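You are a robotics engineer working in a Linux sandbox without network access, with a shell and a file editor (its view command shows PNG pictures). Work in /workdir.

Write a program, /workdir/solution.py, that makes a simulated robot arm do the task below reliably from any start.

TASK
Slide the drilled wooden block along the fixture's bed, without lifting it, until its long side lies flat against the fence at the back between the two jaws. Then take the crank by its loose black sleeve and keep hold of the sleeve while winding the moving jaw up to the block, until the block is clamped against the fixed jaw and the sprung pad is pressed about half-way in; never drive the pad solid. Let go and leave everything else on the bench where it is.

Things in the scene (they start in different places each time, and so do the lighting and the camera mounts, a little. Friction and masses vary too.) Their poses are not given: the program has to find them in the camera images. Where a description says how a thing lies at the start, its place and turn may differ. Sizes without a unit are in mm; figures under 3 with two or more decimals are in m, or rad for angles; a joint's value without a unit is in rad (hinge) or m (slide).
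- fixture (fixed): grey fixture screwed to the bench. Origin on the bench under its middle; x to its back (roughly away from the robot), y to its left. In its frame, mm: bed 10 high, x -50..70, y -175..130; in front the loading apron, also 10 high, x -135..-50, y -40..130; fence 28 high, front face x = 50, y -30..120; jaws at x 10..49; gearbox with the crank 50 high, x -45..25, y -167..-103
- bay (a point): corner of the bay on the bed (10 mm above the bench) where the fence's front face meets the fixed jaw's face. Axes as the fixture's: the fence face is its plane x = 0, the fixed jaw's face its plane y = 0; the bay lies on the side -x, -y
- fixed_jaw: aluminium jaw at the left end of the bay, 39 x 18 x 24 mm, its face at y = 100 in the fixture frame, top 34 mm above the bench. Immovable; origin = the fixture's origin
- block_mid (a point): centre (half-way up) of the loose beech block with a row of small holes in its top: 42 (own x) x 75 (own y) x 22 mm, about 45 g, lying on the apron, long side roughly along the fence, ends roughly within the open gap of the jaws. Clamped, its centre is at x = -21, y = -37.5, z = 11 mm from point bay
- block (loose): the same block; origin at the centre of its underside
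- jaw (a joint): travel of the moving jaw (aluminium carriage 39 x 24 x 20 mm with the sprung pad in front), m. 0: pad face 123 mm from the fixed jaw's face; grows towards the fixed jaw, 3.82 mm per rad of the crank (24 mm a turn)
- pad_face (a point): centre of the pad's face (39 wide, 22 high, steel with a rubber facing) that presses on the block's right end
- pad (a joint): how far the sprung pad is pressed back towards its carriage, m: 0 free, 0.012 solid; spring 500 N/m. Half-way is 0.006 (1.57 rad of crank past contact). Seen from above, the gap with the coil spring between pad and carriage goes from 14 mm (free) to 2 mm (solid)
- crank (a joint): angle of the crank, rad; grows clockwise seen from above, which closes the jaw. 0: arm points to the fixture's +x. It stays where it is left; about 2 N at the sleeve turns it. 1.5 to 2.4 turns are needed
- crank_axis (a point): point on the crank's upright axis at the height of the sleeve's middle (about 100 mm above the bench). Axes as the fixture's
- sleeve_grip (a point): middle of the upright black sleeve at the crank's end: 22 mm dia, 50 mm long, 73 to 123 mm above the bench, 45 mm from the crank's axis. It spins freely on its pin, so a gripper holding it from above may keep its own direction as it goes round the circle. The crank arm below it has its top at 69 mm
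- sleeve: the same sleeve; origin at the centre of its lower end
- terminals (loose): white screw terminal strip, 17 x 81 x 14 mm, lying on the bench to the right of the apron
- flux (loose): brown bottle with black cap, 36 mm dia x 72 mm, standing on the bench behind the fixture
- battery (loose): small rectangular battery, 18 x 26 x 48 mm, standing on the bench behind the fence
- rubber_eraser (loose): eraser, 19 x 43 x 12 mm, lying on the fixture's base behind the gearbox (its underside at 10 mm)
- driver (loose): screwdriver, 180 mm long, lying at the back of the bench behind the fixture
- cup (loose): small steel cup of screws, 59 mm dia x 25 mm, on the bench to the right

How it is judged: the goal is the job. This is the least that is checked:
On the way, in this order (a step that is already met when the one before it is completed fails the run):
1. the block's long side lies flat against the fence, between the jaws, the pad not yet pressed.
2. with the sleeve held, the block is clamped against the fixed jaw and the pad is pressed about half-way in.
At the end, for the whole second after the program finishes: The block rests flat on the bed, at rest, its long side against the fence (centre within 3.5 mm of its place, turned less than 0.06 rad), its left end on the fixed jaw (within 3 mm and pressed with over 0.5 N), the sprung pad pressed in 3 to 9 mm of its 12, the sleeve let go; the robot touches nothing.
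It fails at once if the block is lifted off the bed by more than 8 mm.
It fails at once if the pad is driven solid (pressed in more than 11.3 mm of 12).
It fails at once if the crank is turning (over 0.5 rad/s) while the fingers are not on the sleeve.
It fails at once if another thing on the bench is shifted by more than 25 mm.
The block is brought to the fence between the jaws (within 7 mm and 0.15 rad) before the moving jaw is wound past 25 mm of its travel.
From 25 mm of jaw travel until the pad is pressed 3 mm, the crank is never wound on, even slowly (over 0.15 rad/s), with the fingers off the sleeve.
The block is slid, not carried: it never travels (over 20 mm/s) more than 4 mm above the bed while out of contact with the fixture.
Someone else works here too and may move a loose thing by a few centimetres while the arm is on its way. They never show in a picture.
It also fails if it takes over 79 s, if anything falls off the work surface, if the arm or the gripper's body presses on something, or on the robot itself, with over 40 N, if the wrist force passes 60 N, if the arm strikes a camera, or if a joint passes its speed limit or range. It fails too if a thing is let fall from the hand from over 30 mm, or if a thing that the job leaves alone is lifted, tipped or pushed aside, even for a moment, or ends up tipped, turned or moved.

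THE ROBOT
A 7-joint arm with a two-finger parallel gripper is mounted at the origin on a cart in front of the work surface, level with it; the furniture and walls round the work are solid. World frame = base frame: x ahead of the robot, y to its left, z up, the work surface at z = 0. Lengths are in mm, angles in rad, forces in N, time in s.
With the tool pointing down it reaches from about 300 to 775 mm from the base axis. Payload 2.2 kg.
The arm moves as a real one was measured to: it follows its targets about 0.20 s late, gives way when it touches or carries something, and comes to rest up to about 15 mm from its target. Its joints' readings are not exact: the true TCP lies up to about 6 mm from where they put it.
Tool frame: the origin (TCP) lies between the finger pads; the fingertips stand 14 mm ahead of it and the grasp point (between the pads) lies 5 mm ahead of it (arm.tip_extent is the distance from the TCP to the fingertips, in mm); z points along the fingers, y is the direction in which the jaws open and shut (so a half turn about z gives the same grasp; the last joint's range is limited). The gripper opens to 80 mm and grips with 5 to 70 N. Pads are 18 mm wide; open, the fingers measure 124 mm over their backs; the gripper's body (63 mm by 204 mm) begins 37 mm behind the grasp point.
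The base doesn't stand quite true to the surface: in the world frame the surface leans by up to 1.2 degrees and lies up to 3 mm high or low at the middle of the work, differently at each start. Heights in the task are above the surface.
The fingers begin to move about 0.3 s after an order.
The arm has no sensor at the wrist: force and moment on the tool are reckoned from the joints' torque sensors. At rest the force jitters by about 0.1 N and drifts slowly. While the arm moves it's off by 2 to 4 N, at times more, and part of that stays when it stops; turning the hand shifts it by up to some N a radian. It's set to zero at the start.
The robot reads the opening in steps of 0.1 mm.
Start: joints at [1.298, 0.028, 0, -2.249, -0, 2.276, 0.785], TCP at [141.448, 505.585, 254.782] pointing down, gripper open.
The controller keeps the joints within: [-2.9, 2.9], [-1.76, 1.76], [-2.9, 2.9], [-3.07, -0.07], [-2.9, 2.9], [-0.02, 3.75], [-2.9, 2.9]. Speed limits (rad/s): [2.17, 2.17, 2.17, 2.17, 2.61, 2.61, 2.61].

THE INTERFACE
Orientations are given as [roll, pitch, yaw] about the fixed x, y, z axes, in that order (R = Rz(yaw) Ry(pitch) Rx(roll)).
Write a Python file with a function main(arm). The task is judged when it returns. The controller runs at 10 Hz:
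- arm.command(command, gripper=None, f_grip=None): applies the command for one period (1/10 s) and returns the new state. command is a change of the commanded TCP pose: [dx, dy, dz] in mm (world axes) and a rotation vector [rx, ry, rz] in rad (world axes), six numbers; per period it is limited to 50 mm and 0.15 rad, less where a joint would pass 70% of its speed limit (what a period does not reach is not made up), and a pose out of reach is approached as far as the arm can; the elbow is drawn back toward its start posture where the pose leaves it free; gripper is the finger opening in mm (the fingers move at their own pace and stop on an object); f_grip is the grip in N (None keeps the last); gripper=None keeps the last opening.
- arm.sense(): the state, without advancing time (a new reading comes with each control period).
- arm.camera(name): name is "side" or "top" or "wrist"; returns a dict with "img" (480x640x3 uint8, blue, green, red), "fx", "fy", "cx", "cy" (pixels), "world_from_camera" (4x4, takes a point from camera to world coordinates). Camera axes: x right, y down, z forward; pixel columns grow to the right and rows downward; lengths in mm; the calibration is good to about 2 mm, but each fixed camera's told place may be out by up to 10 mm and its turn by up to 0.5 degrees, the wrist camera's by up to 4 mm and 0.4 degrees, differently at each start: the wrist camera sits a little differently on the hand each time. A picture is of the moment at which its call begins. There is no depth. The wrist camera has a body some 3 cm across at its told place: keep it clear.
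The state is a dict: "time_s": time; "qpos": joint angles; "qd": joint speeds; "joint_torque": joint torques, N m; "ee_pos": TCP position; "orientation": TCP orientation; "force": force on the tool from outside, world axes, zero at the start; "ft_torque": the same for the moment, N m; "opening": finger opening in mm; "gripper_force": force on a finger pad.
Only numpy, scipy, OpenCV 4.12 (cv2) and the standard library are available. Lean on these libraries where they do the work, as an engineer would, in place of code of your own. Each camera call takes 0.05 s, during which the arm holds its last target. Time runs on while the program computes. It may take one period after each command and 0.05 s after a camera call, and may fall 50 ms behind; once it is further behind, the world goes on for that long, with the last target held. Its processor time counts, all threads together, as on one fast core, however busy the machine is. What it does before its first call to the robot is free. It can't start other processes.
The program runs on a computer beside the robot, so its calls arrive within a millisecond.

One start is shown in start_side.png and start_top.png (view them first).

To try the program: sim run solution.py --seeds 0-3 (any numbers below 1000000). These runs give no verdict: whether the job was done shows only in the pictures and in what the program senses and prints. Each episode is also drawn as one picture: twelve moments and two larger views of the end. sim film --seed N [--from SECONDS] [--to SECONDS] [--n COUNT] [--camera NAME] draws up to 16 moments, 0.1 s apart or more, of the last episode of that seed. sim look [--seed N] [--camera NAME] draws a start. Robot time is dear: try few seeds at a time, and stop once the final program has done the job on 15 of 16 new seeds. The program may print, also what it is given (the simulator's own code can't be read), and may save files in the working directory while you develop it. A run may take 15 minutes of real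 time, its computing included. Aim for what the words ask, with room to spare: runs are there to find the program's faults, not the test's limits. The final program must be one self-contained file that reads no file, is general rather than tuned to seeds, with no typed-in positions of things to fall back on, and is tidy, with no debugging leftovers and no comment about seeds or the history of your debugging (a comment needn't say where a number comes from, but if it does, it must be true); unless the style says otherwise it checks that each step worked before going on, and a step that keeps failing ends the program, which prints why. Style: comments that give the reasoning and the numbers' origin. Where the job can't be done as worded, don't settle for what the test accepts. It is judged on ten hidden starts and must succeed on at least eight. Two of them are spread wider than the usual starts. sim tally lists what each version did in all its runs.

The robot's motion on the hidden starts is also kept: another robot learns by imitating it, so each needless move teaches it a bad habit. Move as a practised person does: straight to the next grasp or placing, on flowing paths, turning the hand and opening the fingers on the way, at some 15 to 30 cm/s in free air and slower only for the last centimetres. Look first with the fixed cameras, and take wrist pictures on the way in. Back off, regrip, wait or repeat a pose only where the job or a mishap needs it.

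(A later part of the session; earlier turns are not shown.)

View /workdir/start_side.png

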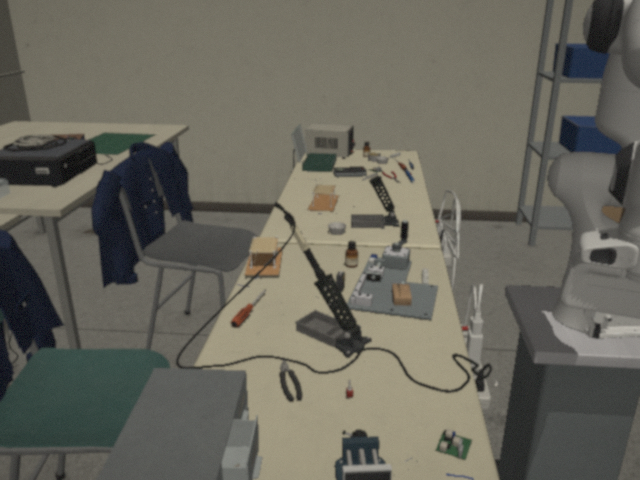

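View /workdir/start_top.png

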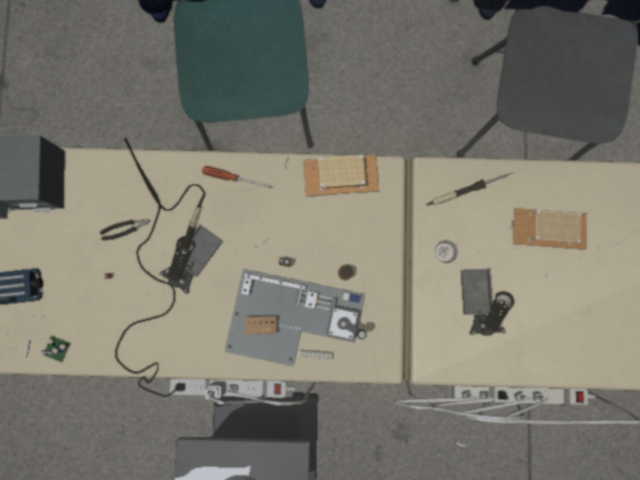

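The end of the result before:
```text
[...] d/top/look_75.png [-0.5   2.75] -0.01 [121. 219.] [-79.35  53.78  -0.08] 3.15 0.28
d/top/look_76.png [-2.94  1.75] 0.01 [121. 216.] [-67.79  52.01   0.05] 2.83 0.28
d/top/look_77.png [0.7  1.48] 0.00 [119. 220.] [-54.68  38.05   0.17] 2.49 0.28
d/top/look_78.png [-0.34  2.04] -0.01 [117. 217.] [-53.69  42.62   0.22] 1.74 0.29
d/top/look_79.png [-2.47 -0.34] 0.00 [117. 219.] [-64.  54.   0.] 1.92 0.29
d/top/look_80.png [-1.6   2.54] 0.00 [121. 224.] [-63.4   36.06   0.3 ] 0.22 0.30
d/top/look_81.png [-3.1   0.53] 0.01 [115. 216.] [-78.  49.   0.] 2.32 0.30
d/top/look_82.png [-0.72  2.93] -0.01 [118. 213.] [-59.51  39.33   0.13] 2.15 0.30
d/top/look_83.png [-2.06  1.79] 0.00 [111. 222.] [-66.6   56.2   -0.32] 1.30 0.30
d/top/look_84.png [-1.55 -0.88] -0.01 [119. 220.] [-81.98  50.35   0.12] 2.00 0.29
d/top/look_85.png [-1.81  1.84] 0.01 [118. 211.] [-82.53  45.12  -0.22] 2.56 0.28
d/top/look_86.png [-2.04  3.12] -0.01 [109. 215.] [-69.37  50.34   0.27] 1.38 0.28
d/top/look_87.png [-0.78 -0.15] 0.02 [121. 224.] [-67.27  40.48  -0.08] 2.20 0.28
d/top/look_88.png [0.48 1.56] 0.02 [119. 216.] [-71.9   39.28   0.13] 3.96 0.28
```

```bash
cd /workdir; cat >> rec_tail.py <<'E'
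np.set_printoptions(precision=2, suppress=True, linewidth=200)
_look=Scene.look
def look(self,*things):
    st=self.arm.sense();_look(self,*things);t=self.time
    print('look %.2f'%t,self.local(np.r_[st['ee_pos'],st['orientation'][2]]),'F',st['force'].round(0),'fx',self.fixture[:3,3].round(1),int(self.locked),'B',self.block if self.block_time==t else None,'J',np.round(self.jaws[-3:],1),'S',self.sleeve if self.sleeve_time==t else None)
Scene.look=look
_wind=wind
def wind(hand,scene):
    print('grip %.2f'%hand.time,scene.local(hand.place)-np.r_[scene.sleeve,GRIP_Z,0],hand.state['opening'],'jaw by crank',scene.crank()*3.82,'mount',scene.mount)
    r=_wind(hand,scene);print('wound %.2f'%hand.time,crank_of(scene.sleeve),r);return r
_init=Scene.__init__
def init(self,arm):
    _init(self,arm);print('top',self.fixture[:3,3],heading(self.fixture),self.block,self.sleeve)
Scene.__init__=init
E
cat solution.py rec_tail.py > rec.py; for s in 0 15 24 28; do sim run rec.py --seeds $s > d/o$s.txt & done; wait; cat d/o{0,15,24,28}.txt
```

```text
seed 0: ran (17.42 s, 0.17 s of it while the program computed)
  peaks (forces smoothed over 0.04 s; joint_speed as a share of its limit): {'wrist_N': 12.54, 'joint_speed': 0.37}
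  printed:
    top [560.91 -60.12   0.04] -0.1981367202902176 [-58.02  54.14   0.14] [  26.88 -160.78]
    look 2.48 [-234.09  189.54  214.82    0.38] F [ 3. -2. -1.] fx [559.6 -63.2   0.1] 0 B None J [] S None
    look 2.83 [-182.73  122.46  199.68    0.24] F [ 2. -3.  0.] fx [557.  -60.7   2.1] 1 B [-57.06  54.12   0.14] J [] S None
    look 3.17 [-134.47   67.1   156.96    0.16] F [ 3. -4. -0.] fx [555.9 -60.    3.4] 1 B [-57.94  54.45   0.13] J [] S None
    look 3.52 [-113.11   49.55   86.68    0.13] F [ 2. -2. -0.] fx [556.  -60.    4.3] 1 B [-57.92  54.41   0.14] J [] S None
    look 3.98 [-105.09   47.21   30.      0.13] F [ 2. -4. -1.] fx [556.4 -60.2   4.5] 1 B [-57.68  54.4    0.14] J [] S None
    look 4.33 [-84.07  49.59  29.24   0.12] F [ 2. -3. -2.] fx [559.5 -61.8   4.7] 1 B [-55.01  54.65   0.12] J [] S None
    look 4.67 [-47.87  51.72  31.35   0.04] F [ 1. -3. -1.] fx [556.7 -62.3   4.6] 1 B [-18.51  54.47   0.04] J [] S None
    look 5.22 [-0.69 51.99 28.5  -0.  ] F [-4. -4.  5.] fx [556.4 -64.1   5.8] 1 B [28.91 53.74  0.  ] J [] S None
    look 5.58 [-6.26 51.47 26.33  0.  ] F [ 3. -5. -2.] fx [556.4 -63.9   5.5] 1 B [28.97 53.62 -0.  ] J [] S None
    look 5.92 [-13.3   53.85  68.73   0.01] F [ 3. -5. -2.] fx [556.  -64.    5.4] 1 B [29.17 53.84  0.  ] J [] S None
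    look 6.28 [ -8.63  32.52 164.75  -0.01] F [ 3. -2. -0.] fx [554.4 -64.3   5.1] 1 B [29.12 53.94  0.  ] J [1.] S None
    look 6.62 [ -1.45 -62.22 187.95  -0.02] F [ 2. -4.  0.] fx [551.7 -63.6   5.7] 1 B [29.2  53.94 -0.  ] J [1.  1.7] S [  27.93 -159.64]
    look 6.97 [  14.31 -145.16  183.33   -0.01] F [ 2. -4.  1.] fx [549.1 -63.3   6.1] 1 B None J [1.  1.7 1.8] S [  27.8  -159.28]
    grip 8.32 [3.97 0.04 0.41 0.  ] 21.45 jaw by crank 2.181347652987511 mount [-2.2  1.4 -0.6]
    wound 14.22 1.5518878667631024 None
    look 15.93 [  -2.68 -110.2   192.89    0.01] F [ 3. -2. -1.] fx [550.2 -63.8   5.7] 1 B [29.3  62.26  0.  ] J [53.5] S None
    look 16.07 [  -5.5  -109.92  193.14    0.  ] F [ 3. -3. -1.] fx [550.2 -63.6   5.6] 1 B [29.24 62.3   0.  ] J [53.5 53.5] S None
    gap to the fence -0.2 mm, to the fixed jaw 0.2 mm, pad in 5.7 mm
    done: the block is clamped
    REC 48762
seed 0 drawn, picture: /workdir/pics/film_12_0.png
1 run
seed 15: ran (17.72 s, 0.17 s of it while the program computed)
  peaks (forces smoothed over 0.04 s; joint_speed as a share of its limit): {'wrist_N': 28.63, 'joint_speed': 0.58}
  printed:
    top [ 503.3  -150.54   -0.06] -0.17817293041126553 [-66.03  38.64  -0.09] [  33.71 -145.7 ]
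    look 2.77 [-216.12  198.2   212.29    0.14] F [-0. -1.  2.] fx [ 505.7 -159.1    0.1] 0 B None J [] S None
    look 3.12 [-174.99  129.76  206.85    0.01] F [ 0. -1.  1.] fx [ 505.9 -159.4   -8.7] 1 B [-64.87  35.79  -0.09] J [] S None
    look 3.48 [-136.76   67.23  155.5    -0.07] F [-1. -2.  3.] fx [ 504.6 -156.    -7.5] 1 B [-66.22  39.69  -0.09] J [] S None
    look 3.83 [-117.99   47.     83.87   -0.1 ] F [-1. -1.  2.] fx [ 504.7 -153.8   -6.7] 1 B [-65.85  38.77  -0.09] J [] S None
    look 4.28 [-110.67   37.92   28.23   -0.09] F [-7.  1.  4.] fx [ 502.6 -150.    -5.5] 1 B [-62.55  35.18  -0.1 ] J [] S None
    look 4.62 [-92.8   42.14  25.7   -0.07] F [-2. -2.  1.] fx [ 508.  -154.5   -2.7] 1 B [-63.35  39.46  -0.07] J [] S None
    look 4.97 [-51.83  47.8   27.17  -0.  ] F [-1. -0.  1.] fx [ 505.7 -155.9   -1.9] 1 B [-22.33  46.75  -0.  ] J [] S None
    look 5.53 [-0.78 47.13 29.3   0.01] F [-5. -0.  6.] fx [ 504.8 -157.    -2.4] 1 B [28.8  46.45  0.  ] J [] S None
    look 5.88 [-5.87 47.02 28.76  0.01] F [-0. -2.  1.] fx [ 503.8 -156.1   -3.5] 1 B [28.76 45.81 -0.01] J [] S None
    look 6.22 [-15.22  47.67  70.51   0.02] F [-0. -0.  0.] fx [ 504.5 -157.1   -1.6] 1 B [28.59 46.69  0.  ] J [] S None
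    look 6.58 [-11.05  29.91 165.41   0.01] F [0. 0. 2.] fx [ 501.7 -159.8   -1.5] 1 B [28.47 48.46  0.  ] J [-0.4] S None
    look 6.92 [  0.36 -54.68 196.22  -0.01] F [ 0. -1.  2.] fx [ 498.6 -163.6   -2.9] 1 B None J [-0.4  2.5] S [  31.29 -148.86]
    look 7.28 [  18.68 -139.12  183.61   -0.01] F [ 1. -4.  3.] fx [ 496.7 -158.9   -3.4] 1 B None J [-0.4  2.5  1.2] S [  31.1  -149.39]
    grip 8.53 [4.23 0.55 0.25 0.  ] 21.45 jaw by crank 1.286239083522608 mount [ 0.8 -3.6 -2. ]
    wound 14.53 1.560063102362617 None
    look 16.23 [  -5.39 -112.27  193.21    0.01] F [ 0. -1.  1.] fx [ 497.5 -156.6   -2.6] 1 B [28.93 62.93  0.  ] J [53.8] S None
    look 16.38 [  -8.5  -111.34  193.13    0.  ] F [-0. -1.  1.] fx [ 497.8 -156.6   -2.4] 1 B [28.92 62.66  0.  ] J [53.8 53.7] S None
    gap to the fence 0.1 mm, to the fixed jaw -0.2 mm, pad in 5.6 mm
    done: the block is clamped
    REC 46137
seed 15 drawn, picture: /workdir/pics/film_13_15.png
1 run
seed 24: ran (17.68 s, 0.18 s of it while the program computed)
  peaks (forces smoothed over 0.04 s; joint_speed as a share of its limit): {'wrist_N': 19.58, 'joint_speed': 0.66}
  printed:
    top [ 486.24 -164.7    -0.08] 0.032475089700065914 [-66.71  47.18  -0.24] [  -1.47 -179.18]
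    look 2.78 [-180.11  244.38  211.71   -0.04] F [ 0.  3. -0.] fx [ 499.  -177.4    0.3] 0 B None J [] S None
    look 3.13 [-153.89  165.4   201.94   -0.15] F [-1.  2. -1.] fx [ 496.6 -176.7   -3.5] 1 B [-65.8   46.99  -0.25] J [] S None
    look 3.48 [-129.14   93.79  152.14   -0.23] F [ 0.  1. -1.] fx [ 495.3 -175.    -2.2] 1 B [-66.6   47.46  -0.25] J [] S None
    look 3.83 [-115.31   70.19   92.38   -0.25] F [-1.  2. -1.] fx [ 495.3 -174.5   -1.5] 1 B [-66.42  47.34  -0.25] J [] S None
    look 4.08 [-112.56   64.78   57.28   -0.25] F [ 0.  1. -1.] fx [ 495.5 -174.2   -1.5] 1 B [-66.26  46.88  -0.25] J [] S None
    look 4.43 [-109.69   56.71   33.2    -0.25] F [-2.  0. -0.] fx [ 495.4 -173.9   -1.4] 1 B [-66.1   46.56  -0.25] J [] S None
    look 4.78 [-84.2   52.67  33.93  -0.2 ] F [-1.  1. -0.] fx [ 496.9 -174.8   -1.5] 1 B [-55.51  46.55  -0.19] J [] S None
    look 5.13 [-56.71  50.7   32.69  -0.07] F [-1.  2.  0.] fx [ 495.9 -177.    -0.4] 1 B [-27.44  48.2   -0.06] J [] S None
    look 5.88 [-1.3  48.93 32.89  0.02] F [-4.  2.  3.] fx [ 495.2 -179.2    0.2] 1 B [28.17 49.18  0.02] J [] S None
    look 6.03 [-1.   48.94 32.83  0.01] F [-6.  1.  4.] fx [ 495.3 -179.2    0.1] 1 B [28.41 49.03  0.01] J [] S None
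    look 6.18 [-0.8  48.89 32.91  0.01] F [-7.  1.  6.] fx [ 495.3 -179.1   -0.1] 1 B [28.63 48.89  0.01] J [] S None
    look 6.53 [-4.94 50.14 37.74  0.02] F [ 0.  0. -1.] fx [ 495.2 -178.8   -0.8] 1 B [28.62 48.63  0.01] J [] S None
    look 6.88 [-14.69  48.11  86.4    0.03] F [ 0. -1. -2.] fx [ 494.6 -179.1   -0.1] 1 B [28.73 49.23  0.01] J [] S None
    look 7.23 [-16.16  25.83 176.39   0.01] F [0. 2. 1.] fx [ 493.  -179.4   -0.2] 1 B [28.72 49.34  0.01] J [4.2] S None
    look 7.58 [-21.86 -63.23 203.64  -0.  ] F [-1.  0.  0.] fx [ 490.3 -179.1    0.2] 1 B [28.71 49.41  0.01] J [4.2 4.4] S [   4.46 -179.71]
    look 7.93 [ -12.35 -149.52  195.51   -0.  ] F [0. 1. 1.] fx [ 487.9 -179.5    0.7] 1 B None J [4.2 4.4 5. ] S [   3.94 -178.8 ]
    grip 9.28 [4.54 0.01 0.21 0.  ] 21.45 jaw by crank 4.82365395559099 mount [ 2.8 -3.   1.8]
    wound 14.48 1.5651841917864995 None
    look 16.18 [  -4.45 -108.21  197.41    0.01] F [-0.  0.  0.] fx [ 489.  -180.2    0.5] 1 B [29.2 62.7 -0. ] J [54.1] S None
    look 16.33 [  -7.71 -106.26  196.93    0.01] F [-0. -0. -1.] fx [ 489.1 -180.1    0.7] 1 B [29.2  62.66 -0.  ] J [54.1 54. ] S None
    gap to the fence -0.2 mm, to the fixed jaw -0.2 mm, pad in 5.9 mm
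    done: the block is clamped
    REC 46344
seed 24 drawn, picture: /workdir/pics/film_15_24.png
1 run
seed 28: ran (7.38 s, 0.18 s of it while the program computed)
  peaks (forces smoothed over 0.04 s; joint_speed as a share of its limit): {'wrist_N': 20.12, 'joint_speed': 0.34}
  printed:
    top [574.42  44.31  -0.01] -0.17909962562581827 [-84.    40.72   0.27] [  31.45 -152.52]
    look 2.18 [-261.31  150.41  214.15    0.55] F [-0.  0.  1.] fx [574.4  44.3  -0. ] 0 B None J [] S None
    look 2.53 [-214.67  103.28  200.31    0.37] F [-1. -0.  2.] fx [581.   33.4   4.7] 0 B [-83.54  41.26   0.27] J [] S None
    look 2.88 [-162.42   48.74  156.57    0.29] F [-0. -0.  1.] fx [579.7  33.5   5.1] 1 B [-83.82  41.61   0.27] J [] S None
    look 3.23 [-137.77   28.52   89.      0.26] F [-0.  1.  1.] fx [579.4  33.1   4.3] 1 B [-84.01  42.11   0.27] J [] S None
    look 3.68 [-129.89   28.42   32.22    0.27] F [-1. -0.  1.] fx [579.2  33.3   4.4] 1 B [-83.56  42.08   0.27] J [] S None
    look 4.03 [-106.25   34.15   29.89    0.24] F [-1.  1.  0.] fx [579.6  32.7   4.6] 1 B [-78.2   42.93   0.24] J [] S None
    4.4 s: the hand ran into something
    4.5 s: the hand ran into something
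    4.7 s: the hand ran into something
    gave up: the hand ran into something
    REC 43831
seed 28 drawn, picture: /workdir/pics/film_14_28.png
1 run
```

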